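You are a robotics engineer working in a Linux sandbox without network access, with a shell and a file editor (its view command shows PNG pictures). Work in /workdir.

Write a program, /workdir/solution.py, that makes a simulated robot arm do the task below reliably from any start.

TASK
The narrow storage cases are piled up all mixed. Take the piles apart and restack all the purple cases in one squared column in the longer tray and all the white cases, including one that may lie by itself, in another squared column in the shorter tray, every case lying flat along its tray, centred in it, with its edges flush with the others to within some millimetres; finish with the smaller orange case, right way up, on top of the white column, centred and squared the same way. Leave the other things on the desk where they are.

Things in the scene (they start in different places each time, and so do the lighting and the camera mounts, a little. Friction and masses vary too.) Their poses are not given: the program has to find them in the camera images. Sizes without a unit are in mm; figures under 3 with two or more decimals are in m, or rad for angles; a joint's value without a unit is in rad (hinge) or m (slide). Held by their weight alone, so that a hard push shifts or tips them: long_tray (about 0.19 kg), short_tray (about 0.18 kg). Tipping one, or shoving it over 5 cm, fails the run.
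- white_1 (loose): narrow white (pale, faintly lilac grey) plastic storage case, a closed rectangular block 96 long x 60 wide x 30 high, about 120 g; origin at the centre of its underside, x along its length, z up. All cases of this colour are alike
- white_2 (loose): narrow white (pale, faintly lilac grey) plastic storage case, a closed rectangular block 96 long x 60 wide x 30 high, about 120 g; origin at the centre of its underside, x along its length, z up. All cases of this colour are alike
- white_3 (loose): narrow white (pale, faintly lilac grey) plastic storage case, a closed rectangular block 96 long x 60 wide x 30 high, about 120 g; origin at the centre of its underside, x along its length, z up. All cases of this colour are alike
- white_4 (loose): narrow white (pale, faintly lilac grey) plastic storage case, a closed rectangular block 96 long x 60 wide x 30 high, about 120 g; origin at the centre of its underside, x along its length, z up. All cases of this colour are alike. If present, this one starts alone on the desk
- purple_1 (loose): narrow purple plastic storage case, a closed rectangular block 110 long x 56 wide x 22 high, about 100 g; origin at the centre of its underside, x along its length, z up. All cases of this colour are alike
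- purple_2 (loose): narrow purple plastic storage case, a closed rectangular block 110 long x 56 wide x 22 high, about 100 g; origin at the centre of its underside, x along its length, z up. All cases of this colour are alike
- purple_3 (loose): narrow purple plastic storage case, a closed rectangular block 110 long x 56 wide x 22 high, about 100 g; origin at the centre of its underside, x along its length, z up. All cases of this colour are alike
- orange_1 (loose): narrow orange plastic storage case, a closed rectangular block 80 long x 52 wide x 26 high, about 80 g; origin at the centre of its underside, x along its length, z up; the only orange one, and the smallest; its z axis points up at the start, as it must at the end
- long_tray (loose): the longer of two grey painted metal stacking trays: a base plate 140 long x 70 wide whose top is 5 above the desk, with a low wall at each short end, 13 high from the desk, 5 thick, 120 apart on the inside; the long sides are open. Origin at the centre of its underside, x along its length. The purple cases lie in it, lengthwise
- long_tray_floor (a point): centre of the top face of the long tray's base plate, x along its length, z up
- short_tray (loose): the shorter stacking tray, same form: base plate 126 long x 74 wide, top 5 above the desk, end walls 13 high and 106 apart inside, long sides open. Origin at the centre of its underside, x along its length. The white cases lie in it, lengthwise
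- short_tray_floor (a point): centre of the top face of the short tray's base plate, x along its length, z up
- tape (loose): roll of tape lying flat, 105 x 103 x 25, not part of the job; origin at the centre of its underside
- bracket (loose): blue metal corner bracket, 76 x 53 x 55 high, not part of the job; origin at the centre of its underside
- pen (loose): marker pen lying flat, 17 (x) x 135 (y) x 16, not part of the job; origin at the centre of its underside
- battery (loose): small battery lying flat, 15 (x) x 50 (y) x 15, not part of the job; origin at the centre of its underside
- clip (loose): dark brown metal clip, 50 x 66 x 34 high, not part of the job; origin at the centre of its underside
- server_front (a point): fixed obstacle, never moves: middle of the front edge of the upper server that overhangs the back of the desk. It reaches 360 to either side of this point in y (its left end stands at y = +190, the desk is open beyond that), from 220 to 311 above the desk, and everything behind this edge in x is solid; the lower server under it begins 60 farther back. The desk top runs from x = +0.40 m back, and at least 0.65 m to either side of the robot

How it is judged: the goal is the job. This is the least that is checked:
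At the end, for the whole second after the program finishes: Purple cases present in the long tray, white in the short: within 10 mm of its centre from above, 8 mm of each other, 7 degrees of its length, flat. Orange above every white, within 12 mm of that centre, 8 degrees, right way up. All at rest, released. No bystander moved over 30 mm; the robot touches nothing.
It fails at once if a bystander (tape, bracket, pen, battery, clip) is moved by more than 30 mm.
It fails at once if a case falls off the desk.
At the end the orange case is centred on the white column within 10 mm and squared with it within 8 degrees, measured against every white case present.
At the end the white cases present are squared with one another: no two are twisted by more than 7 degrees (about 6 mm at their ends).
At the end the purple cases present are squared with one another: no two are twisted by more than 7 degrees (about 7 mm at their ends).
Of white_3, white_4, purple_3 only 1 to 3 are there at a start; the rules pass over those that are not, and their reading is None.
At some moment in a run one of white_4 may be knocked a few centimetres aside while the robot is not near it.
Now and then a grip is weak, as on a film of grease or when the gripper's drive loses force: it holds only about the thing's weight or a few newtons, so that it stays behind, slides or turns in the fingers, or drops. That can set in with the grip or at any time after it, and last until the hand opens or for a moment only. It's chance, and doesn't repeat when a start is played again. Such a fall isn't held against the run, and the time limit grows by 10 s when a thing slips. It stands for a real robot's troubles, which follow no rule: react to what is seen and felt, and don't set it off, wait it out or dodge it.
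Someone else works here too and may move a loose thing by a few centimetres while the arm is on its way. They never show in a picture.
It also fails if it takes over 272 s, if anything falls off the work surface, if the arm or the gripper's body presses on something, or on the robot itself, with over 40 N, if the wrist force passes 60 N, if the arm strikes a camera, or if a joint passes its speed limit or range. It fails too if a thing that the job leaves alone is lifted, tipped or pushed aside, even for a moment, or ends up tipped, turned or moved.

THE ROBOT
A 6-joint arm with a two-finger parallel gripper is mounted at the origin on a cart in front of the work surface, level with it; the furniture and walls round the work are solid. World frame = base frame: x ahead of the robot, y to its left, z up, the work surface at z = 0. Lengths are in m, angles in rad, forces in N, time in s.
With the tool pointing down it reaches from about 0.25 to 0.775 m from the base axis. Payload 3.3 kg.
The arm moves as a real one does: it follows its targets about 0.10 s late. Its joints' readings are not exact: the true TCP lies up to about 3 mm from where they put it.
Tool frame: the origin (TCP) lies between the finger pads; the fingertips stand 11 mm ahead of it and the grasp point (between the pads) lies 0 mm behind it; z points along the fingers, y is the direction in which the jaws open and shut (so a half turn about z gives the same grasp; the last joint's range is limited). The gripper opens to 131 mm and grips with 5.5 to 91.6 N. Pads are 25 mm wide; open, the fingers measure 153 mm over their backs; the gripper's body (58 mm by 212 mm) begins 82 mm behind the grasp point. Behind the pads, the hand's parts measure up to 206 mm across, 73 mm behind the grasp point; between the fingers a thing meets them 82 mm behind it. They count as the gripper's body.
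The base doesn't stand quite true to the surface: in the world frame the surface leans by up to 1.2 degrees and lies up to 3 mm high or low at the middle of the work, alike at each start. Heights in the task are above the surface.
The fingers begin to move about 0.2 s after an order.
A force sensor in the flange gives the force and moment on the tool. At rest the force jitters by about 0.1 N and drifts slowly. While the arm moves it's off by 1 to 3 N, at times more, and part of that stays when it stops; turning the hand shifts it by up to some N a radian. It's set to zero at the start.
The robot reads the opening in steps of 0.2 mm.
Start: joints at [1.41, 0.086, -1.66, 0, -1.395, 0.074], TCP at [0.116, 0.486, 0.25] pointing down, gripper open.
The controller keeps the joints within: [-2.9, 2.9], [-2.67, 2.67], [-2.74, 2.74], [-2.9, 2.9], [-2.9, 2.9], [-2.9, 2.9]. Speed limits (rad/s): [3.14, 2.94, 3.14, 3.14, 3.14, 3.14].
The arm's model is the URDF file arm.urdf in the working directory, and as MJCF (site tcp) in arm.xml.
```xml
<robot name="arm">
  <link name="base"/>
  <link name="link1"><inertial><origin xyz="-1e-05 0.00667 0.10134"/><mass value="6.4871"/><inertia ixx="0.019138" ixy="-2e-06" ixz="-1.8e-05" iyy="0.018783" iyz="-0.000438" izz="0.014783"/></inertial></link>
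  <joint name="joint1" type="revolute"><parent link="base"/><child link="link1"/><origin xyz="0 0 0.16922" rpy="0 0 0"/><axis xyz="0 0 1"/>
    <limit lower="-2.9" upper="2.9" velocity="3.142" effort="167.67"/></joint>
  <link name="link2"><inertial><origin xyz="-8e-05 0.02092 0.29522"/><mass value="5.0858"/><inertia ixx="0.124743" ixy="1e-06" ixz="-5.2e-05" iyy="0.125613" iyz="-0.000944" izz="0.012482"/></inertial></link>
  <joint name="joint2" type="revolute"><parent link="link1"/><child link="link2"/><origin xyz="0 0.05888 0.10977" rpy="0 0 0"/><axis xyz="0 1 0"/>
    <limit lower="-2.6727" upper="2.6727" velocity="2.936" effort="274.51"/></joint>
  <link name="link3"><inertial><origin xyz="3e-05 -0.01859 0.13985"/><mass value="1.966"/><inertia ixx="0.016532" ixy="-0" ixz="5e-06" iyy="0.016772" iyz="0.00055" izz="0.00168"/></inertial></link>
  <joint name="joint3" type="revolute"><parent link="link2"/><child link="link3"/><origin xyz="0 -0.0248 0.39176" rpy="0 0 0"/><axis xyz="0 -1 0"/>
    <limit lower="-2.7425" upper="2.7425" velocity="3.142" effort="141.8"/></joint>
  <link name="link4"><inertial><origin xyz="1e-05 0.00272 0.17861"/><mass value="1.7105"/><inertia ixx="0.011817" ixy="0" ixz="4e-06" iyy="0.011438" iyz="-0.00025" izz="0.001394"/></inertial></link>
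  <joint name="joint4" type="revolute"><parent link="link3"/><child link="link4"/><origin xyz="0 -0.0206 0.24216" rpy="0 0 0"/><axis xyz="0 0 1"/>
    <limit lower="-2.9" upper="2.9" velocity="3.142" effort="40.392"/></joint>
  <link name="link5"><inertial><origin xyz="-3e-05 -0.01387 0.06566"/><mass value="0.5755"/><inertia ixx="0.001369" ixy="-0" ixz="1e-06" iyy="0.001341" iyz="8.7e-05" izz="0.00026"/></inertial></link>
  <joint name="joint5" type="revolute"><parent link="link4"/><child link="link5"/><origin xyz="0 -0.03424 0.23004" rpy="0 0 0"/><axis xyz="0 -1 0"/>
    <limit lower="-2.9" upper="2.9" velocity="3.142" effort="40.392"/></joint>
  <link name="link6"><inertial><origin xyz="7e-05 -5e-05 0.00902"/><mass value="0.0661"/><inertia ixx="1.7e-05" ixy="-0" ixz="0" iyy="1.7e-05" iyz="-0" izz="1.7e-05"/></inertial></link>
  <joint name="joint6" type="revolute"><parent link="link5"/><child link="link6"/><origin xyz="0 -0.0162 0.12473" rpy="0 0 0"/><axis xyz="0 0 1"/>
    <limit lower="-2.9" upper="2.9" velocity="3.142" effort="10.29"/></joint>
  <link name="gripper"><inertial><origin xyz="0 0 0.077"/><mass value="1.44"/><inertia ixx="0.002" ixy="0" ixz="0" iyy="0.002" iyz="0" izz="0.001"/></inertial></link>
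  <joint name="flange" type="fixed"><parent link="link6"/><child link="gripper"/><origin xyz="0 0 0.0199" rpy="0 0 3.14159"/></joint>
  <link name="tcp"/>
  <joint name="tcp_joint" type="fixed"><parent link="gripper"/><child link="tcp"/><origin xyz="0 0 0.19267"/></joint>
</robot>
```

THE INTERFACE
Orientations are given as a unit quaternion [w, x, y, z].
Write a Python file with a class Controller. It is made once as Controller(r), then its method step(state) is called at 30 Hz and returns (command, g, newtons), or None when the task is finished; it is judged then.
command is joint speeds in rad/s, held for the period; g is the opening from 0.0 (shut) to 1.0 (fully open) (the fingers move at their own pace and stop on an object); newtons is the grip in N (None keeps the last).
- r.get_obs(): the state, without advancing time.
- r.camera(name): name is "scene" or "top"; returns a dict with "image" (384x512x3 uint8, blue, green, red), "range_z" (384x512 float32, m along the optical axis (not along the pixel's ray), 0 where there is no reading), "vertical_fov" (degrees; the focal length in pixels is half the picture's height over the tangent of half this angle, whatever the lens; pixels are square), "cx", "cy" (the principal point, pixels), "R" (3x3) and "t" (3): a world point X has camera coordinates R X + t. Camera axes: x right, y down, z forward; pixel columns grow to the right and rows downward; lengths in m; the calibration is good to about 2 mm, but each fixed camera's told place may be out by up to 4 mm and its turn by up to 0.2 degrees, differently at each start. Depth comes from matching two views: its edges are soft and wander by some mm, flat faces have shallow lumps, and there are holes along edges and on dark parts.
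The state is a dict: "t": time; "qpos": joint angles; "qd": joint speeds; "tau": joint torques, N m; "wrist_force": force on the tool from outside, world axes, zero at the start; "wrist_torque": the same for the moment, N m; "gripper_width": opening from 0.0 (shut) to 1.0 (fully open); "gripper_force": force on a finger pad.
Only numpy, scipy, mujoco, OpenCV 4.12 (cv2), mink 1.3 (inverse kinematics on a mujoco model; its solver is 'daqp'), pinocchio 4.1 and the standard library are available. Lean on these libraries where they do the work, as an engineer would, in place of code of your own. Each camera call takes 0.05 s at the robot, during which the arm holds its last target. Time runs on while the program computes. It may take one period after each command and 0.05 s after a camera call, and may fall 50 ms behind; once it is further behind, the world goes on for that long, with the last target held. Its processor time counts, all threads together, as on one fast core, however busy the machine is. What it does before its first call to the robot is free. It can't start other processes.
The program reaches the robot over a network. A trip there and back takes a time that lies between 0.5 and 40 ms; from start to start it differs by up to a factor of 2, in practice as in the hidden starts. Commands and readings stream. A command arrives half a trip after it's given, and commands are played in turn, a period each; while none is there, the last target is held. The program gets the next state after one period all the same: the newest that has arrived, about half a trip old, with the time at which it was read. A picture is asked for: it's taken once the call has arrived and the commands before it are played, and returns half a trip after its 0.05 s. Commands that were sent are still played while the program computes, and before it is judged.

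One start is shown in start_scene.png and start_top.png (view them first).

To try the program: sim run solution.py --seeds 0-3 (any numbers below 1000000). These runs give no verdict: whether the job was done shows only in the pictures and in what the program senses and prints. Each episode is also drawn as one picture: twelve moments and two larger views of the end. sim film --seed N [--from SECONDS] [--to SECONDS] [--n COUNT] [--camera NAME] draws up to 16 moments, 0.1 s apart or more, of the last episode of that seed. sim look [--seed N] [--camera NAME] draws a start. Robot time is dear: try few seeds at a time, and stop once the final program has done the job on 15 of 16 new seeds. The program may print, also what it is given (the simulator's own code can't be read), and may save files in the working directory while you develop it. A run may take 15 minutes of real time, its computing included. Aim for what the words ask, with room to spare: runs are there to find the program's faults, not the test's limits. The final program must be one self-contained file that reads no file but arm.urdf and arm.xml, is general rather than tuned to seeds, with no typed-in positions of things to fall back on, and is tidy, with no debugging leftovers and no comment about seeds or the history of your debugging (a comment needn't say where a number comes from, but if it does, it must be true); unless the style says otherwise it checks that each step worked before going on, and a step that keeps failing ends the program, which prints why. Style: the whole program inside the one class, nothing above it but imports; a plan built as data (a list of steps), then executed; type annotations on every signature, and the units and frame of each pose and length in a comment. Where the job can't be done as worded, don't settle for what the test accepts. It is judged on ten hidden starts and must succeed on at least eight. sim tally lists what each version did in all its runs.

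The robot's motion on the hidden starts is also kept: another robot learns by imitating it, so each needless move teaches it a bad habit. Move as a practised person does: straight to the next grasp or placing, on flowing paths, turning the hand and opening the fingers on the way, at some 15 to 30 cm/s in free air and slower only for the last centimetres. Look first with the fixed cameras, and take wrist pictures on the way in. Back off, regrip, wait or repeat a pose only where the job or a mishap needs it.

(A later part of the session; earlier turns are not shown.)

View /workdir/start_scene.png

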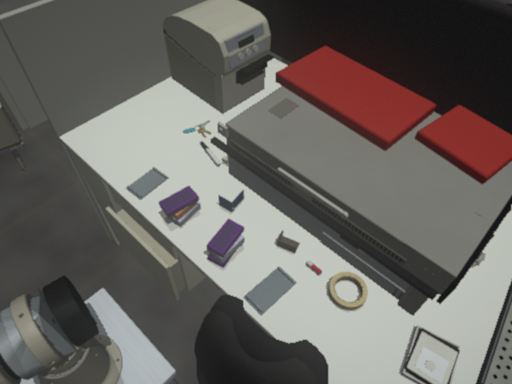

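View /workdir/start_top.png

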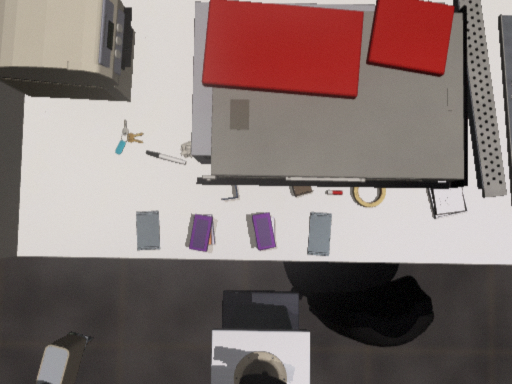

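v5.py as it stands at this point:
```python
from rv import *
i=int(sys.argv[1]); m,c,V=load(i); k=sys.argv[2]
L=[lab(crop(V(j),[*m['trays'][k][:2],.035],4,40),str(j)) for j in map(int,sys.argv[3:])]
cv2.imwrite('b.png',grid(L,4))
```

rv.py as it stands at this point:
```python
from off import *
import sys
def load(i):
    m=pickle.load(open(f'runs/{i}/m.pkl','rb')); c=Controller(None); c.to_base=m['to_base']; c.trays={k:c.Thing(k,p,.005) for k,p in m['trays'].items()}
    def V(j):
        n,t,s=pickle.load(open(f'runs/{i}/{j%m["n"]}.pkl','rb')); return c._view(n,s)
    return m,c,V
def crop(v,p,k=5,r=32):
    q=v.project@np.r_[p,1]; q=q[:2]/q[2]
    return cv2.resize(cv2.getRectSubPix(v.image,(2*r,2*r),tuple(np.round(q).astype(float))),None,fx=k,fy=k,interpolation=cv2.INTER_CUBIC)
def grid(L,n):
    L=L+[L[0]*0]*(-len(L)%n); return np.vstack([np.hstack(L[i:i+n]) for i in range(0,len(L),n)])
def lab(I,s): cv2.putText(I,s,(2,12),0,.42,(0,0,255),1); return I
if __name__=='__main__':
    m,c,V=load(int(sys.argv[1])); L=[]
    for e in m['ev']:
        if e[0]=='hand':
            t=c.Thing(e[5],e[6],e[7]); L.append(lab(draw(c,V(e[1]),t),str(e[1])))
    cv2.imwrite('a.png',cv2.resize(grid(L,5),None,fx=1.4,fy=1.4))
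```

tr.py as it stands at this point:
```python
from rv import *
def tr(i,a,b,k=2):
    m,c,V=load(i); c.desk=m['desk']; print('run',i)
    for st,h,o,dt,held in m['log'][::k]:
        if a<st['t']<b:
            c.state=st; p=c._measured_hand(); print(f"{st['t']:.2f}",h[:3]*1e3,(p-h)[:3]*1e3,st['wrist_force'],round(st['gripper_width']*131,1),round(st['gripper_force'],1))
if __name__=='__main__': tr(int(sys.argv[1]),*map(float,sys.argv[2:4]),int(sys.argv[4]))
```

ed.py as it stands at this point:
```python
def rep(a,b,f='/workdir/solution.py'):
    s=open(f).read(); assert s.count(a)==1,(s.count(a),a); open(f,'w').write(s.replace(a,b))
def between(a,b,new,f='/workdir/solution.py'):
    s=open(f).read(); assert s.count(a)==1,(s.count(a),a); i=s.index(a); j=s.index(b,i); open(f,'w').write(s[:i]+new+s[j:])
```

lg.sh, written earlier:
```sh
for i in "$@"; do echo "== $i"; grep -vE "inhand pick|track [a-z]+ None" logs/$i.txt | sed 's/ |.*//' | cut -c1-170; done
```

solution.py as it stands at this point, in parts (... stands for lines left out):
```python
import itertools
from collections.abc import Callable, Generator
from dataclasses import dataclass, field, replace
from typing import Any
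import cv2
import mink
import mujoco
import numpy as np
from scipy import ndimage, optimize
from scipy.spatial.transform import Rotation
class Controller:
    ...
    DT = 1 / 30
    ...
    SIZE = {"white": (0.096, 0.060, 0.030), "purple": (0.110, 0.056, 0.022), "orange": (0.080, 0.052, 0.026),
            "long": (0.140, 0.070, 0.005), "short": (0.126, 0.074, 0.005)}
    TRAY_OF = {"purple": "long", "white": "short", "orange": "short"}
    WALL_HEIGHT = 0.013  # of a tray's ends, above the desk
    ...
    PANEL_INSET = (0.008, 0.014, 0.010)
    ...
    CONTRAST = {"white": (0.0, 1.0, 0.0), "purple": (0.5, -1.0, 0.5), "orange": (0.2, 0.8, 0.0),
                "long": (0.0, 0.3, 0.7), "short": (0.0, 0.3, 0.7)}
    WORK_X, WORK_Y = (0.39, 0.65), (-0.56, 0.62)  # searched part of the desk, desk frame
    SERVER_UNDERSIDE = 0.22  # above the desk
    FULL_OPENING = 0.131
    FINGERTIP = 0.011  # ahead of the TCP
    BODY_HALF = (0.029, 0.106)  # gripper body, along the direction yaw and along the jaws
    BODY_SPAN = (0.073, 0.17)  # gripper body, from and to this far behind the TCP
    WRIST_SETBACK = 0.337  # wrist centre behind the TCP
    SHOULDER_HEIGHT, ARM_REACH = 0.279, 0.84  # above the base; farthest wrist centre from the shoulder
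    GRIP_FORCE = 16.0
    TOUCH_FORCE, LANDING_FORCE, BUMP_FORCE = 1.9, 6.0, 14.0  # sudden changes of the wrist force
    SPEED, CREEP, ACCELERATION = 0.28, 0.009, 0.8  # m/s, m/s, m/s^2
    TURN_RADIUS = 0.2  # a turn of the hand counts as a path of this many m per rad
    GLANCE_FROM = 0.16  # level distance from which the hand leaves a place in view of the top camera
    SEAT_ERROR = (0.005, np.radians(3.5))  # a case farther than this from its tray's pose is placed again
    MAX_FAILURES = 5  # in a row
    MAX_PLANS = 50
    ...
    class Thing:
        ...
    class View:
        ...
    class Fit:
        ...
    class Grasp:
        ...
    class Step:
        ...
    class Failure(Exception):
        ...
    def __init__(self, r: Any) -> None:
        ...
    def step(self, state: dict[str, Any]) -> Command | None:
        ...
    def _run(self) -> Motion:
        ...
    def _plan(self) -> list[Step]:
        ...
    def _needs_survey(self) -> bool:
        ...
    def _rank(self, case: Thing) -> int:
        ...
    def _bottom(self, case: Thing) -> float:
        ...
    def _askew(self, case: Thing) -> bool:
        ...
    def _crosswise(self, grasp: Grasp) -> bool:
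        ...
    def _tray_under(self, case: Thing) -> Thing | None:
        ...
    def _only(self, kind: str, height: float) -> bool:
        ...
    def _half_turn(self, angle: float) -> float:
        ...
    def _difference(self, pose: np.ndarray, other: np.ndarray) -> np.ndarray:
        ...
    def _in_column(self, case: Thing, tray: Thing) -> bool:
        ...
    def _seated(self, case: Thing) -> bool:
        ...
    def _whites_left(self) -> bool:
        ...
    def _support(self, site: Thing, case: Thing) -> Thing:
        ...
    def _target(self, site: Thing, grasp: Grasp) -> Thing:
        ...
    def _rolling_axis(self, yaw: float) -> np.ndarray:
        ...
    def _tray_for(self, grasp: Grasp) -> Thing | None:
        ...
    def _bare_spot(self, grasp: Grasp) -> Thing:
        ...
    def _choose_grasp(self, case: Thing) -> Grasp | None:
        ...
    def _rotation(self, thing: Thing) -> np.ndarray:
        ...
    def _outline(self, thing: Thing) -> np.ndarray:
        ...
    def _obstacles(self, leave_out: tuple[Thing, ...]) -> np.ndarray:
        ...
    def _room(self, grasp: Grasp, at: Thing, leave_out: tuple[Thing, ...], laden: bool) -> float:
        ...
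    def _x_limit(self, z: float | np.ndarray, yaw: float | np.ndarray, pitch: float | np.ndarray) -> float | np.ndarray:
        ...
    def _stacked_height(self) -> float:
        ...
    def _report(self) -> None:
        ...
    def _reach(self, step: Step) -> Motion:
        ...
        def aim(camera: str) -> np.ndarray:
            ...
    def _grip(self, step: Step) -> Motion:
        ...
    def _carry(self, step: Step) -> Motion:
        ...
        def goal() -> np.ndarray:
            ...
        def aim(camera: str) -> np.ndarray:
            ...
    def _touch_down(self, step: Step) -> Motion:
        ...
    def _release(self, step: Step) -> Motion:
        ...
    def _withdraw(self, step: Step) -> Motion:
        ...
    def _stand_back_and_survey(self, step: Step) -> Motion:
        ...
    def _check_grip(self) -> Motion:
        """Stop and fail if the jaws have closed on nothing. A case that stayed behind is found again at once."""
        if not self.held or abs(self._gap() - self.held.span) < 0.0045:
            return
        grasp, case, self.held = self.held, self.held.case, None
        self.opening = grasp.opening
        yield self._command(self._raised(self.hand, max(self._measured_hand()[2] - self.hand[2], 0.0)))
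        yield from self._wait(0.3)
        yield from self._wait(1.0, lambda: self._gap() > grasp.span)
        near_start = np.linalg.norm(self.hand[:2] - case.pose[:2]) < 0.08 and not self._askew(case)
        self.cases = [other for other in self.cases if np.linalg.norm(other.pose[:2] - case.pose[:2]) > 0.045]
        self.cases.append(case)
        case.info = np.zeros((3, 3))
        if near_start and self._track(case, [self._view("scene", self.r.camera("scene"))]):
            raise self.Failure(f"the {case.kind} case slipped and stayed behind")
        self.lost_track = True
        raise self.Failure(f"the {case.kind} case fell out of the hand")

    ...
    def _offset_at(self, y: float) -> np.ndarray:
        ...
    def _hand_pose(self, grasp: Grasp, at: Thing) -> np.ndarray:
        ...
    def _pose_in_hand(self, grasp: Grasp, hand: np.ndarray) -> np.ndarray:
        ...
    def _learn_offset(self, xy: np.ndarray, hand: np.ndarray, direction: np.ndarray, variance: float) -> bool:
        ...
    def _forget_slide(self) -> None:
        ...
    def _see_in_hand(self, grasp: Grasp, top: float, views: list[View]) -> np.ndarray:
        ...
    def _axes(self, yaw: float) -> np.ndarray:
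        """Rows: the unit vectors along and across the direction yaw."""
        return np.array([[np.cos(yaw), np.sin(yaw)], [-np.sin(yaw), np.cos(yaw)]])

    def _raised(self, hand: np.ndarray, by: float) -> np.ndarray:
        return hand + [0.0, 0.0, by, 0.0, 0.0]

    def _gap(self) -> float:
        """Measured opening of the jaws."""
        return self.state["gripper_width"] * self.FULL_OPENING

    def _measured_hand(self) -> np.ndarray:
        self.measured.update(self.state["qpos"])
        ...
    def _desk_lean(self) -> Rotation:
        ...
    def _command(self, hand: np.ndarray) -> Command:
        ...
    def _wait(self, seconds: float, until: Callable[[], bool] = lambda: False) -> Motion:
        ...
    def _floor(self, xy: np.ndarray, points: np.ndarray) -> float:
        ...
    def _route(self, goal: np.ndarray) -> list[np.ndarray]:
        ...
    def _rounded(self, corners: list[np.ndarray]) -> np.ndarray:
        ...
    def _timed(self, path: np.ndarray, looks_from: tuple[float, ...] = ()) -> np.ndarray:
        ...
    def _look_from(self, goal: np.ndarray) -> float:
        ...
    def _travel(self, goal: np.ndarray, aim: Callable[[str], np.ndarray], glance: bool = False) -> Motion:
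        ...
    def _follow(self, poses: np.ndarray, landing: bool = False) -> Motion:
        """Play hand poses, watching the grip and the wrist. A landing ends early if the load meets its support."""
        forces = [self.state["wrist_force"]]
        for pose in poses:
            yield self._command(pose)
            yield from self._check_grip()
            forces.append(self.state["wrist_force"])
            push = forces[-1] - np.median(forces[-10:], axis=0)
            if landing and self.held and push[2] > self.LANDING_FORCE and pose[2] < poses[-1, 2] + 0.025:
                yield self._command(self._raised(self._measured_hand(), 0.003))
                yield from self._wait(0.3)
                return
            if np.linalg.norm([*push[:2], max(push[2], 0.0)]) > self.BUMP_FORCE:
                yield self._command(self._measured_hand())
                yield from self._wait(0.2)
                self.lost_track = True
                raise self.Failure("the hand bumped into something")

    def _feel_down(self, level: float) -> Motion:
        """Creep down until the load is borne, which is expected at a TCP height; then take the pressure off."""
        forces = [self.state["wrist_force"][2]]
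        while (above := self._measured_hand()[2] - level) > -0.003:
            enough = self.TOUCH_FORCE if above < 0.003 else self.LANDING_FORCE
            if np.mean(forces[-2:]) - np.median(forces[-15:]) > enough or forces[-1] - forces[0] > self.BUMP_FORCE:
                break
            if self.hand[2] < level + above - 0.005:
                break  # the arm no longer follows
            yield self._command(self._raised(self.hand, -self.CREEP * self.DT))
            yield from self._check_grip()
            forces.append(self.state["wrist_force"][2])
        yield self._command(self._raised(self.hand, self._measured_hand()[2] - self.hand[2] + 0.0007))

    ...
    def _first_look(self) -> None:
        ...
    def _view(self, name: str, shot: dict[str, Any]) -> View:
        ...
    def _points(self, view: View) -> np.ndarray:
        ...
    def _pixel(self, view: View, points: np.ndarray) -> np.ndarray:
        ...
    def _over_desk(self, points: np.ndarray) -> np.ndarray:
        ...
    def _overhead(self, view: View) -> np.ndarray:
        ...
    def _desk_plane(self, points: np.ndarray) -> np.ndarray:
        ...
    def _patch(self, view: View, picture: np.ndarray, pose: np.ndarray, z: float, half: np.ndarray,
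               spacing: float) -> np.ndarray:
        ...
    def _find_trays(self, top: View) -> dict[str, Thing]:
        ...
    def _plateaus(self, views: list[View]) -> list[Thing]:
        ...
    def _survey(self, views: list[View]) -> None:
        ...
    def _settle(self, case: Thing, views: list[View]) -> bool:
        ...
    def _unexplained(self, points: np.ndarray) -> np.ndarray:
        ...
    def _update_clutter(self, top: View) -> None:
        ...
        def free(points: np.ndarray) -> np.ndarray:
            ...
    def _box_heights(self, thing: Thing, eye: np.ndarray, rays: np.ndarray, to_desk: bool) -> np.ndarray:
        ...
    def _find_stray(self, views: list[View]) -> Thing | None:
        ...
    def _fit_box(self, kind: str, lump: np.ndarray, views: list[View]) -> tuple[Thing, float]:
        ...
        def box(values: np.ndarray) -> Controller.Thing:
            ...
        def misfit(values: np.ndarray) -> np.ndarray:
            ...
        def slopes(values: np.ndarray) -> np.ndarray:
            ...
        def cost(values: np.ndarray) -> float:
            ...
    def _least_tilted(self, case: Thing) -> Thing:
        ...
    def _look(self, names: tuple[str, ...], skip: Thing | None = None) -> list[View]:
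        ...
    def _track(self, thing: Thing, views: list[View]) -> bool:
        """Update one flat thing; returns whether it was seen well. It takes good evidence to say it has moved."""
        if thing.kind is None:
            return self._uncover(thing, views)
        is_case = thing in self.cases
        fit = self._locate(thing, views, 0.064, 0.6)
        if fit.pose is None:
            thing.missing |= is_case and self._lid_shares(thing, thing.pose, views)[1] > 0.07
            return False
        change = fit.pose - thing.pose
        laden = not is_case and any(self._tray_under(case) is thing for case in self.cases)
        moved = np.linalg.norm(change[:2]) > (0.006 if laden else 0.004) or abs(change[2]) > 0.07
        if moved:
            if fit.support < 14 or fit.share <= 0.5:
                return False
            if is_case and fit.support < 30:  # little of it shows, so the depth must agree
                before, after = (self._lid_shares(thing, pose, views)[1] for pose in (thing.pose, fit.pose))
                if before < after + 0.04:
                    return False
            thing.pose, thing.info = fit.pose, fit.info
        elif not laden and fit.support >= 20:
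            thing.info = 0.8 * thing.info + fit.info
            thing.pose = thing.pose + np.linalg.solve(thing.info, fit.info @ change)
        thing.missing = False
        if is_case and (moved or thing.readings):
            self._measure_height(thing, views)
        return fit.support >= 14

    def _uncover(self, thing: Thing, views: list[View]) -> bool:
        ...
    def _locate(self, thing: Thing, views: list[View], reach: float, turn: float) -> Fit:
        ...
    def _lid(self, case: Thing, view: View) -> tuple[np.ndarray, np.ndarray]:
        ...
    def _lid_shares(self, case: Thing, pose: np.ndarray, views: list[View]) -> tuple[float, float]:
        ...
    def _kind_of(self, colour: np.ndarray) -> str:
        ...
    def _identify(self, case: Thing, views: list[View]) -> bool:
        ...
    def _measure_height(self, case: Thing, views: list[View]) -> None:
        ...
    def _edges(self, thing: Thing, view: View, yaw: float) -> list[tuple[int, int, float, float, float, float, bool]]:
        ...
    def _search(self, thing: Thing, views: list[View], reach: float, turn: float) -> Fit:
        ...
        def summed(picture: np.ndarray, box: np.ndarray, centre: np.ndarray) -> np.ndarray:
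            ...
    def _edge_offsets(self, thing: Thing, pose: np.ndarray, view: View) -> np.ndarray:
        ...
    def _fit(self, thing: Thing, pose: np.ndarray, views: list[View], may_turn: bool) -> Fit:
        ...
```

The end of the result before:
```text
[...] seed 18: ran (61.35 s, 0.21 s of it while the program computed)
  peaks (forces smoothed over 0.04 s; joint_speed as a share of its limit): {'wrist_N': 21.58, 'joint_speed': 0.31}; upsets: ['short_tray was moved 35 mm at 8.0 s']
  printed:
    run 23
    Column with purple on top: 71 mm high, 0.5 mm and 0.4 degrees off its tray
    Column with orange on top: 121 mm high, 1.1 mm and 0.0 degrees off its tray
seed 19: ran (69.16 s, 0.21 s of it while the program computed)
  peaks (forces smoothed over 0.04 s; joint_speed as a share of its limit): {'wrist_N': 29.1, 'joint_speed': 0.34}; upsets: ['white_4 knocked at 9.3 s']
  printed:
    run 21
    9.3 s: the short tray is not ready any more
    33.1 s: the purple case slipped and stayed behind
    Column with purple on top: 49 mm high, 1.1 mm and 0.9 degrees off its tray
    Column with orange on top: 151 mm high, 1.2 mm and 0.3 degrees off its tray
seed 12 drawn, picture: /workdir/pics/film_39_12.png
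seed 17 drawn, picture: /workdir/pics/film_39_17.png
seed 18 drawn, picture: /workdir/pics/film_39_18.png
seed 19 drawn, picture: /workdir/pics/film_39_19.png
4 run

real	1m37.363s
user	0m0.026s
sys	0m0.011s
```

```bash
cd /workdir && sh lg.sh 20 21 22 | cut -c1-150;  python v5.py 20 short 7 8 9 10 11 12 13 14 15 16 17 18
```

View /workdir/b.png

```text
== 20
  0.00 [1] PLAN ['_reach'] white[461.3, 183.1, 5.7]@30 -> short[477.5, 379.9, -9.0]@5 g [0.0, 0.0, 0.0, 92.0]
  6.12 [6]   inhand PLACE [0.6, 0.3, 0.0] off [0.1, -0.1, 1.7, -0.0, 0.7]  dz 0.0 F [-0.2, 1.2, 15.1]
  6.45 [7] PLAN ['_reach'] white[474.7, -386.8, -5.2]@108 -> short[477.8, 379.8, -9.0]@5 g [-0.0, 0.0, 0.0, 92.0]
 15.58 [13]   inhand PLACE [0.0, -0.4, 0.0] off [0.0, -0.2, 0.9, 3.8, 0.3]  dz -3.5 F [0.9, 3.4, 1.9]
 15.92 [14] PLAN ['_reach'] purple[470.1, -187.4, -7.3]@74 -> long[472.8, -7.1, -7.0]@5 g [0.0, 0.0, 0.0, 88.0]
 21.84 [19]   inhand PLACE [-0.0, -0.1, 0.0] off [0.1, -0.1, 1.0, 3.8, 0.5]  dz -0.1 F [-3.6, 4.7, 24.9]
 22.18 [20] PLAN ['_reach'] white[470.3, -187.2, -0.8]@52 -> short[477.8, 379.8, -9.0]@5 g [0.0, 0.0, 0.0, 92.0]
 28.10 [26]   inhand PLACE [-0.1, -0.2, 0.0] off [0.1, -0.1, 1.0, 4.1, 0.5]  dz 0.2 F [-1.1, 0.1, 12.4]
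 28.46 [27] PLAN ['_reach'] purple[475.5, -190.3, -5.5]@22 -> long[472.9, -7.0, -7.0]@5 g [0.0, 0.0, 0.0, 88.0]
 34.36 [32]   inhand PLACE [-0.2, -0.0, 0.0] off [0.2, 0.0, 1.1, 4.1, 0.7]  dz 0.0 F [-2.4, 3.7, 19.7]
 34.69 [33] PLAN ['_reach'] purple[482.0, -384.7, -15.4]@78 -> long[472.9, -7.0, -7.0]@5 g [0.0, 0.0, 0.0, 88.0]
 40.46 [38]   inhand PLACE [-0.4, 0.0, 0.0] off [0.2, 0.4, 1.1, 4.1, 0.8]  dz 0.1 F [-2.5, 3.1, 17.4]
 40.79 [39] PLAN ['_reach'] orange[478.9, -382.1, -7.6]@56 -> None[475.4, 160.0, -9.0]@0 g [-0.0, 0.0, 0.0, 84.0]
 47.79 [44] PLAN ['_reach'] white[479.2, -385.3, -8.7]@30 -> short[477.8, 379.8, -9.0]@5 g [0.0, 0.0, 0.0, 92.0]
 52.82 [48]   track scene white [-1.3, 2.0, -0.3] white[477.8, -383.3, -8.7]@30 
 52.82 [48] PLAN ['_reach'] white[477.8, -383.3, -8.7]@30 -> short[477.8, 379.8, -9.0]@5 g [-0.0, 0.0, 0.0, 92.0]
 58.77 [53]   inhand PLACE [0.0, 0.0, 0.0] off [0.2, 0.3, 1.1, 4.0, 0.5] NOFIT dz 0.3 F [-1.4, 1.3, 9.5]
 59.11 [54] PLAN ['_reach'] orange[475.1, 160.4, -8.3]@26 -> short[477.8, 379.8, -9.0]@5 g [0.0, 0.0, 0.0, 84.0]
 64.58 [59]   inhand PLACE [0.1, -0.0, 0.0] off [0.2, 0.3, 1.1, 4.1, 0.3]  dz 0.1 F [-0.7, 1.7, 10.9]
 64.91 [60] PLAN []
 65.97 [62] PLAN []
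== 21
  0.00 [1] PLAN ['_reach'] white[458.3, 192.9, -2.9]@30 -> short[460.3, -188.5, 9.7]@5 g [-0.0, 0.0, 0.0, 92.0]
  7.65 [6]   inhand PLACE [1.3, 3.1, 0.0] off [3.6, 1.4, -1.5, 3.8, -1.0]  dz -0.4 F [-1.1, 2.8, 17.5]
  8.02 [7] PLAN ['_reach'] white[458.5, 4.0, -11.9]@108 -> short[460.3, -188.6, 9.7]@5 g [0.0, 0.0, 0.0, 92.0]
  9.32 [8]   track scene white [2.5, 1.6, 0.1] white[464.7, -184.2, 9.8]@35 
  9.32 [8] PLAN ['_reach'] white[464.7, -184.2, 9.8]@35 -> short[460.3, -188.6, 9.7]@5 g [0.0, 0.0, 0.0, 92.0]
 10.27 [9]   track scene white [5.5, 6.4, -1.4] white[470.2, -177.8, 8.4]@35 
 10.27 [9]   track scene short [5.9, 3.4, -0.6] short[466.2, -185.2, 9.1]@5 
 13.84 [14]   inhand PLACE [-0.0, 0.1, 0.0] off [3.6, 1.3, -1.6, 4.1, 0.6]  dz -0.1 F [-2.1, 2.1, 19.4]
 14.19 [15] PLAN ['_reach'] white[458.5, 4.0, -12.0]@108 -> short[466.2, -185.2, 9.1]@5 g [0.0, 0.0, 0.0, 92.0]
 19.27 [21]   inhand PLACE [0.2, 0.0, 0.0] off [4.2, 1.7, -1.3, 4.4, -0.2]  dz -0.2 F [-1.0, 1.7, 15.8]
 19.63 [22] PLAN ['_reach'] white[463.1, 385.1, 10.0]@52 -> short[466.2, -185.2, 9.1]@5 g [-0.0, 0.0, 0.0, 92.0]
 28.15 [28]   inhand PLACE [0.5, 0.0, 0.0] off [4.4, 2.4, -1.4, 3.7, 0.1]  dz 5.0 F [-1.4, 1.3, 27.1]
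 29.33 [29]   inhand PLACE [0.1, -0.0, 0.0] off [4.4, 2.5, -1.4, 3.6, 0.0]  dz 5.0 F [-2.0, 2.3, 21.5]
 29.70 [30] PLAN ['_reach'] purple[463.4, 5.6, -12.5]@78 -> long[460.2, -380.5, 2.9]@5 g [0.0, 0.0, 0.0, 88.0]
 33.09 [34]   track scene purple [-0.8, -2.0, 0.1] purple[462.6, 3.7, -12.5]@78 
 33.09 [34] PLAN ['_reach'] purple[462.6, 3.7, -12.5]@78 -> long[460.2, -380.5, 2.9]@5 g [0.0, 0.0, 0.0, 88.0]
 38.17 [39]   inhand PLACE [0.0, 0.0, 0.0] off [4.9, 2.5, -1.2, 3.7, 0.3] NOFIT dz -0.4 F [0.1, 1.6, 14.5]
 38.52 [40] PLAN ['_reach'] purple[461.4, 384.6, 0.3]@22 -> long[460.0, -380.5, 3.0]@5 g [-0.0, 0.0, 0.0, 88.0]
 43.09 [42]   track top purple [-1.6, -0.2, -0.1] purple[459.6, -381.3, 3.0]@27 
 48.44 [45]   inhand PLACE [0.0, 0.0, 0.0] off [4.8, 2.5, -1.1, 4.3, 0.5] NOFIT dz -0.7 F [-0.4, 1.0, 11.9]
 48.81 [46] PLAN ['_reach'] orange[458.4, 8.1, -13.6]@56 -> None[465.0, 165.0, 9.1]@0 g [-0.0, 0.0, 0.0, 84.0]
 54.62 [51] PLAN ['_reach'] white[458.9, 5.0, -12.3]@30 -> short[466.2, -185.2, 9.1]@5 g [0.0, 0.0, 0.0, 92.0]
 59.49 [56]   inhand PLACE [0.1, 0.1, 0.0] off [5.1, 2.5, -1.1, 4.3, 0.5]  dz -0.1 F [-1.0, 1.8, 14.5]
 59.84 [57] PLAN ['_reach'] orange[465.6, 165.2, 9.3]@26 -> short[466.2, -185.2, 9.1]@5 g [-0.0, 0.0, 0.0, 84.0]
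 66.11 [62]   inhand PLACE [0.3, 0.1, 0.0] off [5.2, 2.9, -1.2, 4.2, 0.2]  dz -0.2 F [-0.8, -0.0, 13.9]
 66.47 [63] PLAN []
 67.54 [65] PLAN []
== 22
  0.00 [1] PLAN ['_reach'] white[470.7, -376.1, 3.2]@30 -> short[460.6, 190.8, -7.3]@5 g [-0.0, 0.0, 0.0, 92.0]
  9.67 [6]   inhand PLACE [-1.9, -0.7, 0.0] off [-0.9, 4.0, -3.0, 3.1, 1.8]  dz -0.6 F [1.1, -3.3, 17.9]
 10.00 [7] PLAN ['_reach'] white[472.4, 379.6, 6.8]@108 -> short[460.7, 190.9, -7.4]@5 g [0.0, 0.0, 0.0, 92.0]
 14.93 [13]   inhand PLACE [-0.0, 0.0, 0.0] off [-0.6, 3.9, -3.2, 2.2, 0.3]  dz 0.0 F [-0.8, -0.0, 18.5]
 15.03 [14]   track top purple [-0.7, 1.4, 1.9] purple[475.3, 374.7, 13.6]@78 
 15.27 [14] PLAN ['_reach'] purple[475.3, 374.7, 13.6]@78 -> long[457.6, -181.6, -10.5]@5 g [0.0, 0.0, 0.0, 88.0]
 21.40 [19]   inhand PLACE [0.1, -0.1, 0.0] off [-1.0, 3.9, -3.0, 2.7, 0.9]  dz 0.2 F [1.2, 1.7, 22.8]
 21.50 [20]   track top white [-3.0, -3.3, -0.3] white[457.0, 187.2, -7.5]@65 
 21.73 [20] PLAN ['_reach'] white[457.0, 187.2, -7.5]@65 -> None[465.0, 530.0, -7.4]@0 g [0.0, 0.0, 0.0, 92.0]
 28.10 [25] PLAN ['_reach'] white[456.2, 187.0, -7.3]@35 -> short[460.7, 190.9, -7.4]@5 g [0.0, 0.0, 0.0, 92.0]
 32.87 [30]   inhand PLACE [0.0, -0.0, 0.0] off [-1.0, 3.9, -3.0, 2.8, 0.3]  dz -0.1 F [0.6, -3.1, 21.7]
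 33.23 [31] PLAN ['_reach'] white[465.5, 530.4, -7.7]@30 -> short[460.4, 190.7, -7.6]@5 g [-0.0, 0.0, 0.0, 92.0]
 39.28 [37]   inhand PLACE [-0.1, 0.0, 0.0] off [-1.2, 3.7, -3.0, 2.2, 0.6]  dz 0.1 F [-0.2, -0.4, 20.0]
 39.62 [38] PLAN ['_reach'] purple[477.1, -1.6, -1.2]@74 -> long[457.5, -181.6, -10.6]@5 g [0.0, 0.0, 0.0, 88.0]
 44.08 [43]   inhand PLACE [0.1, 0.0, 0.0] off [-1.2, 3.8, -3.0, 2.3, 0.4]  dz -0.0 F [1.5, 0.8, 21.2]
 44.41 [44] PLAN ['_reach'] white[475.6, -1.2, -2.5]@52 -> short[460.4, 190.7, -7.6]@5 g [-0.0, 0.0, 0.0, 92.0]
 49.13 [50]   inhand PLACE [0.1, -0.0, 0.0] off [-1.2, 3.7, -3.1, 2.3, 0.4]  dz -0.2 F [0.9, -2.3, 18.3]
 49.49 [51] PLAN ['_reach'] purple[473.8, -3.2, 3.1]@22 -> long[457.5, -181.6, -10.6]@5 g [0.0, 0.0, 0.0, 88.0]
 54.33 [56]   inhand PLACE [0.1, -0.0, 0.0] off [-1.0, 3.8, -3.1, 2.4, 0.4]  dz 0.1 F [1.1, 0.7, 18.7]
 54.65 [57] PLAN ['_reach'] orange[476.3, 378.0, 4.2]@56 -> None[465.0, 530.0, -7.6]@0 g [-0.0, 0.0, 0.0, 84.0]
 60.88 [62] PLAN ['_reach'] white[475.7, 378.3, -3.8]@30 -> short[460.4, 190.7, -7.6]@5 g [0.0, 0.0, 0.0, 92.0]
 65.52 [67]   inhand PLACE [0.1, -0.0, 0.0] off [-1.1, 3.8, -3.1, 2.3, 0.2]  dz 0.1 F [0.5, -0.3, 15.4]
 65.85 [68] PLAN ['_reach'] orange[465.3, 530.1, -7.5]@26 -> short[460.4, 190.7, -7.6]@5 g [0.0, 0.0, 0.0, 84.0]
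 71.98 [73]   inhand PLACE [0.0, 0.0, 0.0] off [-0.9, 3.9, -3.1, 2.6, 0.1] NOFIT dz 0.2 F [0.8, -0.2, 13.7]
 72.32 [74] PLAN []
 73.38 [76] PLAN []
```

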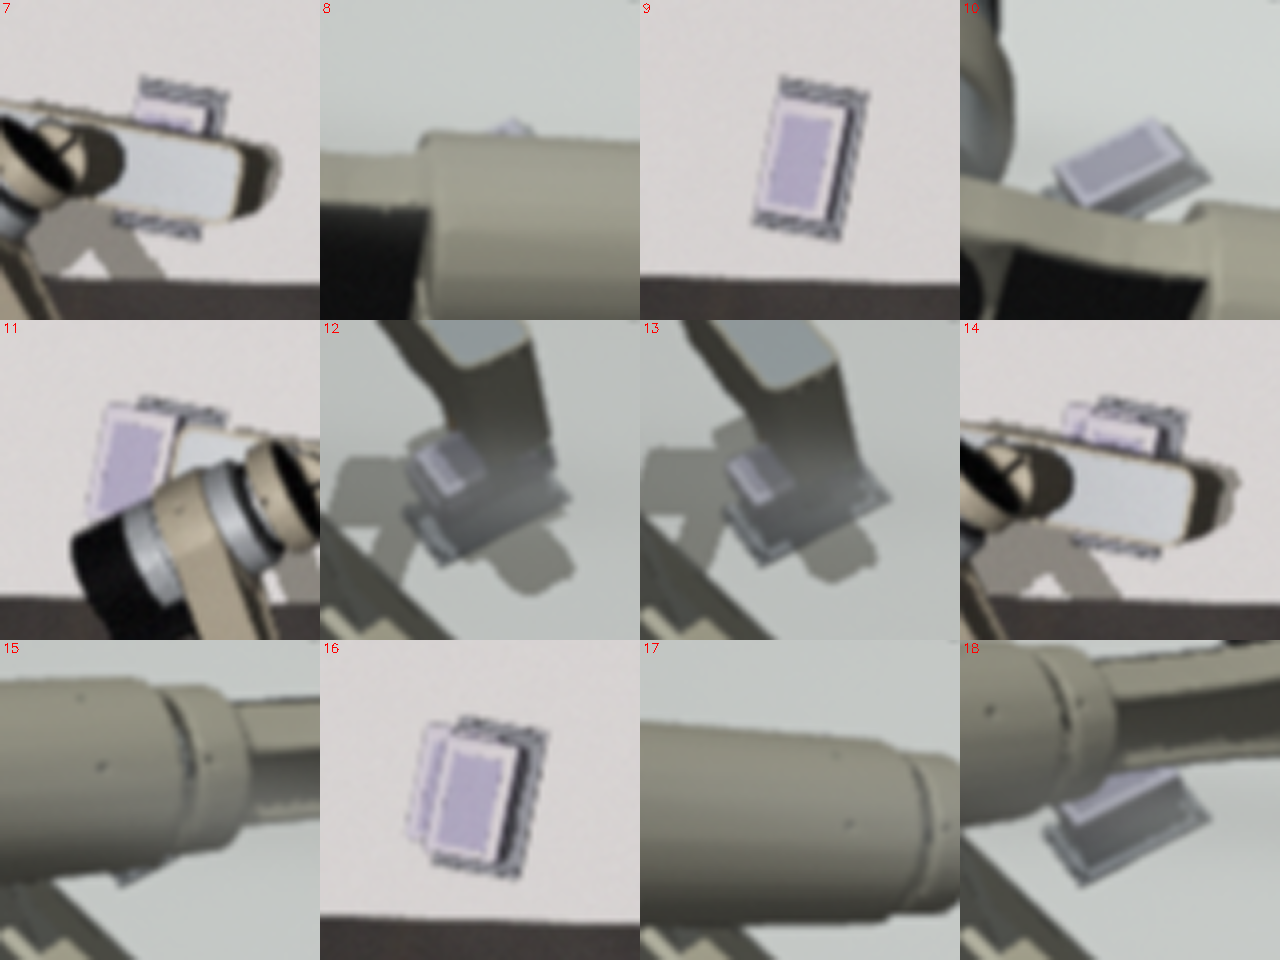

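```bash
cd /workdir && cat > v7.py <<'E'
from rv import *
m,c,V=load(20)
e=[e for e in m['ev'] if e[0]=='track' and e[1]==11 and e[2]=='white'][0]; print(e)
t=c.Thing('white',e[3].copy(),e[4]); c.cases=[t]
for j in (11,12):
    v=[V(j)]
    for nm,f in (('near',c._fit(t,t.pose,v,True)),('far',c._search(t,v,.064,.6))):
        print(j,nm,None if f.pose is None else f.pose*U,f.support,f.share,f.hidden, c._lid_shares(t,t.pose if f.pose is None else f.pose,v))
v=V(11)
def hp(a): return cv2.resize(cv2.applyColorMap(np.clip(c._patch(v,a,t.pose,.035,np.array([50,50]),.002)*1500,0,255).astype(np.uint8),2),None,fx=4,fy=4)
cv2.imwrite('b.png',np.hstack([cv2.resize(c._patch(v,v.image,t.pose,.035,np.array([50,50]),.002),None,fx=4,fy=4),hp(v.height),hp(v.cover)]))
E
python v7.py; cat bench.py; python tr.py 21 26.5 29.5 2
```

View /workdir/b.png

```text
('track', 11, 'white', array([ 0.5,  0.4, -0.2]), np.float64(0.035), 'white', array([ 0.5,  0.4, -0.2]), np.float64(0.035))
11 near None 7.0 0.0 False (np.float64(0.2953846153846154), np.float64(0.0))
11 far [487.  404.6  -9.7] 27.0 0.76 False (np.float64(0.796923076923077), np.float64(0.0))
12 near None 0.0 0.0 True (np.float64(0.0), np.float64(0.0))
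12 far None 0.0 0.0 True (np.float64(0.0), np.float64(0.0))
from rv import *
from collections import Counter
import os
from multiprocessing import Pool
def truth(i):
    if os.path.exists(f'runs/{i}/gt.pkl'): return pickle.load(open(f'runs/{i}/gt.pkl','rb'))
    m,c,V=load(i); VV={}; cl=[]
    for e in m['ev']:
        if e[0]!='track' or e[5] is None or e[1]<2: continue
        v=VV.setdefault(e[1],V(e[1])) if e[1] not in VV else VV[e[1]]; t=c.Thing(e[5],e[6],e[7])
        vis=(c._patch(v,v.height,t.pose,t.top,np.array([18,11]),.003)<t.top+.015).mean()
        if vis<.93: continue
        f=c._fit(t,t.pose,[v],True)
        if f.pose is None: continue
        for k in cl:
            if k[0]==t.kind and abs(k[1]-t.top)<.006 and np.linalg.norm(k[2][-1][:2]-f.pose[:2])<.004: k[2].append(f.pose); k[3].append(e[1]); k[1]=t.top; break
        else: cl.append([t.kind,t.top,[f.pose],[e[1]]])
    out=[]
    for e in m['ev']:
        if e[5] is None or e[1]<2: continue
        ks=[k for k in cl if k[0]==e[5] and abs(k[1]-e[7])<.006 and np.linalg.norm(np.median(k[2],0)[:2]-e[6][:2])<.017 and len(k[2])>1]
        if len(ks)!=1: continue
        k=ks[0]
        if e[0]=='hand' and e[1]>k[3][0]: continue
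        out.append((e[0],e[1],k[0],np.median(k[2],0),k[1]))
    pickle.dump(out,open(f'runs/{i}/gt.pkl','wb')); return out
def one(i):
    m,c,V=load(i); rng=np.random.default_rng(i); res=[]; last=None; ims=[]
    for typ,j,kind,p,top in truth(i):
        if last!=j: v=V(j); last=j
        tray=kind in c.trays
        if i==4 and kind=='long' and j>6: continue
        vis=(c._patch(v,v.height,p,top,np.array([16,9]),.003)<top+.015).mean()
        if typ=='hand':
            q=p+np.r_[rng.normal(0,.002,2),0]; f=c._locate(c.Thing(kind,q,top),[v],.014,0.)
            res.append(('hand',kind,None if f.pose is None else np.r_[c._axes(p[2])@(f.pose-p)[:2]*1e3,np.sqrt(np.diag(np.linalg.inv(f.info))[:2])*1e3],i,j)); continue
        for mode in('same','moved','new'):
            if mode=='new' and tray or mode!='same' and vis<.25: continue
            a=rng.uniform(0,7); d={'same':np.r_[rng.normal(0,.0007,2),rng.normal(0,.008)],'moved':np.r_[rng.uniform(.012,.048)*np.array([np.cos(a),np.sin(a)]),rng.normal(0,.1)],'new':np.r_[rng.uniform(-.009,.009,2),rng.uniform(-.4,.4)]}[mode]
            t=c.Thing(None if mode=='new' else kind,p+d,top,info=np.diag([3e6,3e6,3e3])*(mode!='new')); c.cases=[] if tray else [t]; c.lost_track=False
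            c._track(t,[v]); e=(t.pose-p)*U; err=np.linalg.norm(e[:2])
            o='ok' if err<3 and abs(e[2])<3.5 and t.kind==kind and not t.missing else 'lost' if t.missing else 'unseen' if np.allclose(t.pose,p+d) else 'WRONG'
            res.append((mode,('tray' if tray else 'case')+('<.6' if vis<.6 else '>.6'),o,i,j))
            if o=='WRONG' or o=='lost' and mode=='same' or o!='ok' and vis>.6 and v.name=='scene': ims.append(lab(draw(c,v,t),f'{i} {j} {mode} {o} {e}'))
    return res,ims
if __name__=='__main__':
    with Pool(4) as P: Rs=P.map(one,[int(a) for a in sys.argv[1:]])
    R_=sum([r[0] for r in Rs],[]); ims=sum([r[1] for r in Rs],[])
    for k in sorted({r[:2] for r in R_ if r[0]!='hand'}): print(k,dict(Counter(r[2] for r in R_ if r[:2]==k)))
    for k in('white','purple','orange'):
        H=[r for r in R_ if r[:2]==('hand',k)]; E=np.array([r[2] for r in H if r[2] is not None])
        if len(E): print(k,len(E),'of',len(H),'mean',E.mean(0),'std',E.std(0)[:2],'big',[(r[3],r[4],r[2]) for r in H if r[2] is not None and abs(r[2][:2]).max()>2])
    if ims: cv2.imwrite('a.png',grid(ims[:42],7))
run 21
26.55 [ 471.1 -186.1   96.5] [ 0.3  8.4 11.4] [ 1.6 -0.7 -0.4] 59.9 16.0
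26.62 [ 471.1 -186.9   93. ] [ 0.6  4.8 10.2] [ 0.4 -1.1 -1.7] 59.9 16.0
26.68 [ 471.1 -187.1   90.1] [1.  2.1 8.6] [ 1.1 -0.5 -0.8] 59.9 16.0
26.75 [ 471.1 -187.2   87.8] [1.9 0.5 7.5] [ 1.7 -0.5 -1.3] 59.9 16.0
26.82 [ 471.1 -187.2   86.3] [ 2.6 -0.2  6.5] [ 1.6 -0.5 -1.7] 59.9 16.0
26.88 [ 471.1 -187.2   85.4] [ 2.4 -0.3  4.9] [ 1.  -0.7 -2.1] 59.9 16.0
26.95 [ 473.1 -187.5   91.7] [ 0.  0. -3.] [-2.7  4.3 29.3] 59.9 16.0
27.02 [ 473.1 -187.5   91.7] [ 0. -0. -3.] [-1.9  5.  29.5] 59.9 16.0
27.08 [ 473.1 -187.5   91.7] [ 0.3 -0.2 -2.9] [ 0.5 -0.5  2.1] 59.9 16.0
27.15 [ 473.1 -187.5   91.7] [ 0.2 -0.3 -2.9] [ 0.9 -0.7 -0.5] 59.9 16.0
27.22 [ 473.1 -187.5   91.7] [-0.3 -0.2 -2.9] [ 0.9 -1.2  0.1] 59.9 16.0
27.28 [ 473.1 -187.5   91.4] [-0.8 -0.1 -2.4] [ 1.  -1.  -2.1] 59.9 16.0
27.35 [ 473.1 -187.5   90.8] [-0.9 -0.1 -1.6] [ 0.6 -0.6 -2. ] 59.9 16.0
27.42 [ 473.1 -187.5   90.2] [-0.7 -0.3 -0.6] [ 1.2 -0.8 -1.9] 59.9 16.0
27.48 [ 473.1 -187.5   89.6] [-0.6 -0.4  0.2] [ 1.6 -0.2 -1.8] 59.9 16.0
27.55 [ 473.1 -187.5   89. ] [-0.6 -0.4  0.8] [ 1.3 -0.5 -2.3] 59.9 16.0
27.62 [ 473.1 -187.5   88.4] [-0.5 -0.2  1.4] [ 1.3 -0.6 -2. ] 59.9 16.0
27.68 [ 473.1 -187.5   87.8] [-0.5 -0.1  2. ] [ 1.4 -0.1 -1.6] 59.9 16.0
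27.75 [ 473.1 -187.5   87.2] [-0.4 -0.1  2.6] [ 0.8 -0.2 -2.1] 59.9 16.0
27.82 [ 473.1 -187.5   86.6] [ 0.4 -0.3  3.2] [ 1.5 -0.6 -1.7] 59.9 16.0
27.88 [ 473.1 -187.5   86. ] [ 1.1 -0.5  3.8] [ 1.2 -0.8 -1.5] 59.9 16.0
27.95 [ 473.1 -187.5   85.4] [ 1.6 -0.6  4.4] [ 1.  -0.6 -0.7] 59.9 16.0
28.02 [ 473.1 -187.5   84.8] [ 2.2 -0.7  4.8] [ 1.  -0.7 -0.9] 59.9 16.0
28.08 [ 473.1 -187.5   84.2] [ 2.4 -0.8  4.8] [ 1.  -0.9 -1.1] 59.9 16.0
28.15 [ 473.1 -187.5   89.7] [ 2.5 -0.8 -1. ] [-1.4  1.3 27.1] 59.9 16.0
28.30 [ 473.  -187.5   91.5] [ 2.6 -0.9 -2.7] [ 2.7 -1.   5.9] 59.9 16.0
28.37 [ 472.1 -187.3   94.2] [ 3.1 -1.  -5.5] [ 2.7 -1.9  5.4] 59.9 16.0
28.43 [ 470.1 -186.8   95.2] [ 3.9 -1.  -6.2] [ 1.8 -0.8 -2.1] 59.9 16.0
28.50 [ 468.6 -186.5   94. ] [ 3.8 -0.9 -3.3] [ 0.6 -0.7 -2.8] 59.9 16.0
28.57 [ 468.2 -186.4   92.6] [ 4.1 -1.1  1.3] [ 1.6 -0.8 -1.5] 59.9 16.0
28.63 [ 468.1 -186.4   91.8] [ 3.2 -1.   3.5] [ 1.3 -1.3 -1.4] 59.9 16.0
28.70 [ 468.1 -186.4   91.5] [ 1.2 -0.4  2.9] [ 1.1 -1.7 -1.5] 59.9 16.0
28.77 [ 468.1 -186.4   90.9] [-0.4  0.   2.4] [ 0.9 -1.2 -2.8] 59.9 16.0
28.83 [ 468.1 -186.4   90.3] [-0.4  0.1  2.6] [ 0.6 -1.2 -1.9] 59.9 16.0
28.90 [ 468.1 -186.4   89.7] [ 0.3 -0.1  3.1] [ 0.8 -0.1 -2.4] 59.9 16.0
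28.97 [ 468.1 -186.4   89.1] [ 0.7 -0.3  3.5] [ 1.1 -1.1 -1.6] 59.9 16.0
29.03 [ 468.1 -186.4   88.5] [ 0.9 -0.3  3.8] [ 0.8 -0.9 -2.2] 59.9 16.0
29.10 [ 468.1 -186.4   87.9] [ 0.8 -0.3  3.5] [ 1.5 -1.1 -1.8] 59.9 16.0
29.17 [ 468.1 -186.4   87.3] [ 0.7 -0.3  3. ] [ 1.3 -0.9 -2.1] 59.9 16.0
29.23 [ 468.1 -186.4   86.7] [ 0.5 -0.2  2.5] [ 1.1 -0.9 -1.2] 59.9 16.0
29.30 [ 468.1 -186.4   89.4] [ 0.4 -0.2 -0.7] [-1.8  2.2 22. ] 59.9 16.0
29.45 [ 468.1 -186.4   89.4] [ 0.5 -0.2 -0.7] [-1.9  1.6 21.1] 59.9 16.0
```

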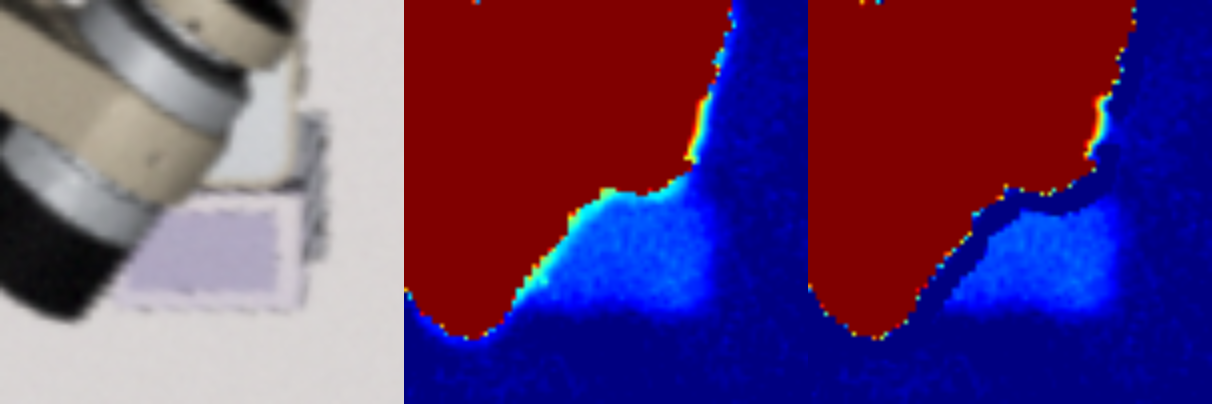

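```bash
cd /workdir && echo before; python bench.py 9 10 11 12 16 18 19 22 23 2>&1 | cut -c1-200; cat > p2.py <<'E'
from ed import *
rep("""                before, after = (self._lid_shares(thing, pose, views)[1] for pose in (thing.pose, fit.pose))
                if before < after + 0.04:
""","""                level, lower = np.subtract(*(self._lid_shares(thing, pose, views) for pose in (fit.pose, thing.pose)))
                if level < 0.12 and lower > -0.04:
""")
rep("""                yield self._command(self._raised(self._measured_hand(), 0.003))
""","""                yield self._command(self._at_measured_height(0.003))
""")
rep("""        yield self._command(self._raised(self.hand, self._measured_hand()[2] - self.hand[2] + 0.0007))
""","""        yield self._command(self._at_measured_height(0.0007))
""")
rep("""        yield self._command(self._raised(self.hand, max(self._measured_hand()[2] - self.hand[2], 0.0)))
""","""        yield self._command(max(self.hand, self._at_measured_height(0.0), key=lambda hand: hand[2]))
""")
rep("""    def _gap(self) -> float:""","""    def _at_measured_height(self, above: float) -> np.ndarray:
        \"\"\"The commanded hand pose, moved to a little above the height that the hand has really reached.\"\"\"
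        return self._raised(self.hand, self._measured_hand()[2] - self.hand[2] + above)

    def _gap(self) -> float:""")
E
python p2.py; echo after; python bench.py 9 10 11 12 16 18 19 22 23 2>&1 | cut -c1-200
```

```text
before
('moved', 'case<.6') {'unseen': 33, 'ok': 38, 'lost': 7, 'WRONG': 3}
('moved', 'case>.6') {'ok': 977, 'lost': 8, 'unseen': 46, 'WRONG': 7}
('moved', 'tray<.6') {'ok': 17, 'WRONG': 27, 'unseen': 17}
('moved', 'tray>.6') {'ok': 171, 'unseen': 15, 'WRONG': 3}
('new', 'case<.6') {'unseen': 29, 'ok': 49, 'WRONG': 3}
('new', 'case>.6') {'ok': 997, 'unseen': 26, 'WRONG': 15}
('same', 'case<.6') {'ok': 201}
('same', 'case>.6') {'ok': 1033, 'lost': 1, 'WRONG': 4}
('same', 'tray<.6') {'ok': 599, 'WRONG': 54}
('same', 'tray>.6') {'ok': 186, 'WRONG': 3}
white 20 of 24 mean [0.1 0.1 0.7 0.6] std [0.5 0.3] big []
purple 20 of 22 mean [0.1 0.  0.8 0.5] std [0.5 0.3] big []
after
('moved', 'case<.6') {'unseen': 25, 'ok': 46, 'lost': 7, 'WRONG': 3}
('moved', 'case>.6') {'ok': 984, 'lost': 8, 'unseen': 38, 'WRONG': 8}
('moved', 'tray<.6') {'ok': 17, 'WRONG': 27, 'unseen': 17}
('moved', 'tray>.6') {'ok': 171, 'unseen': 15, 'WRONG': 3}
('new', 'case<.6') {'unseen': 29, 'ok': 49, 'WRONG': 3}
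('new', 'case>.6') {'ok': 997, 'unseen': 26, 'WRONG': 15}
('same', 'case<.6') {'ok': 200, 'WRONG': 1}
('same', 'case>.6') {'ok': 1033, 'lost': 1, 'WRONG': 4}
('same', 'tray<.6') {'ok': 599, 'WRONG': 54}
('same', 'tray>.6') {'ok': 186, 'WRONG': 3}
white 20 of 24 mean [0.1 0.1 0.7 0.6] std [0.5 0.3] big []
purple 20 of 22 mean [0.1 0.  0.8 0.5] std [0.5 0.3] big []
```

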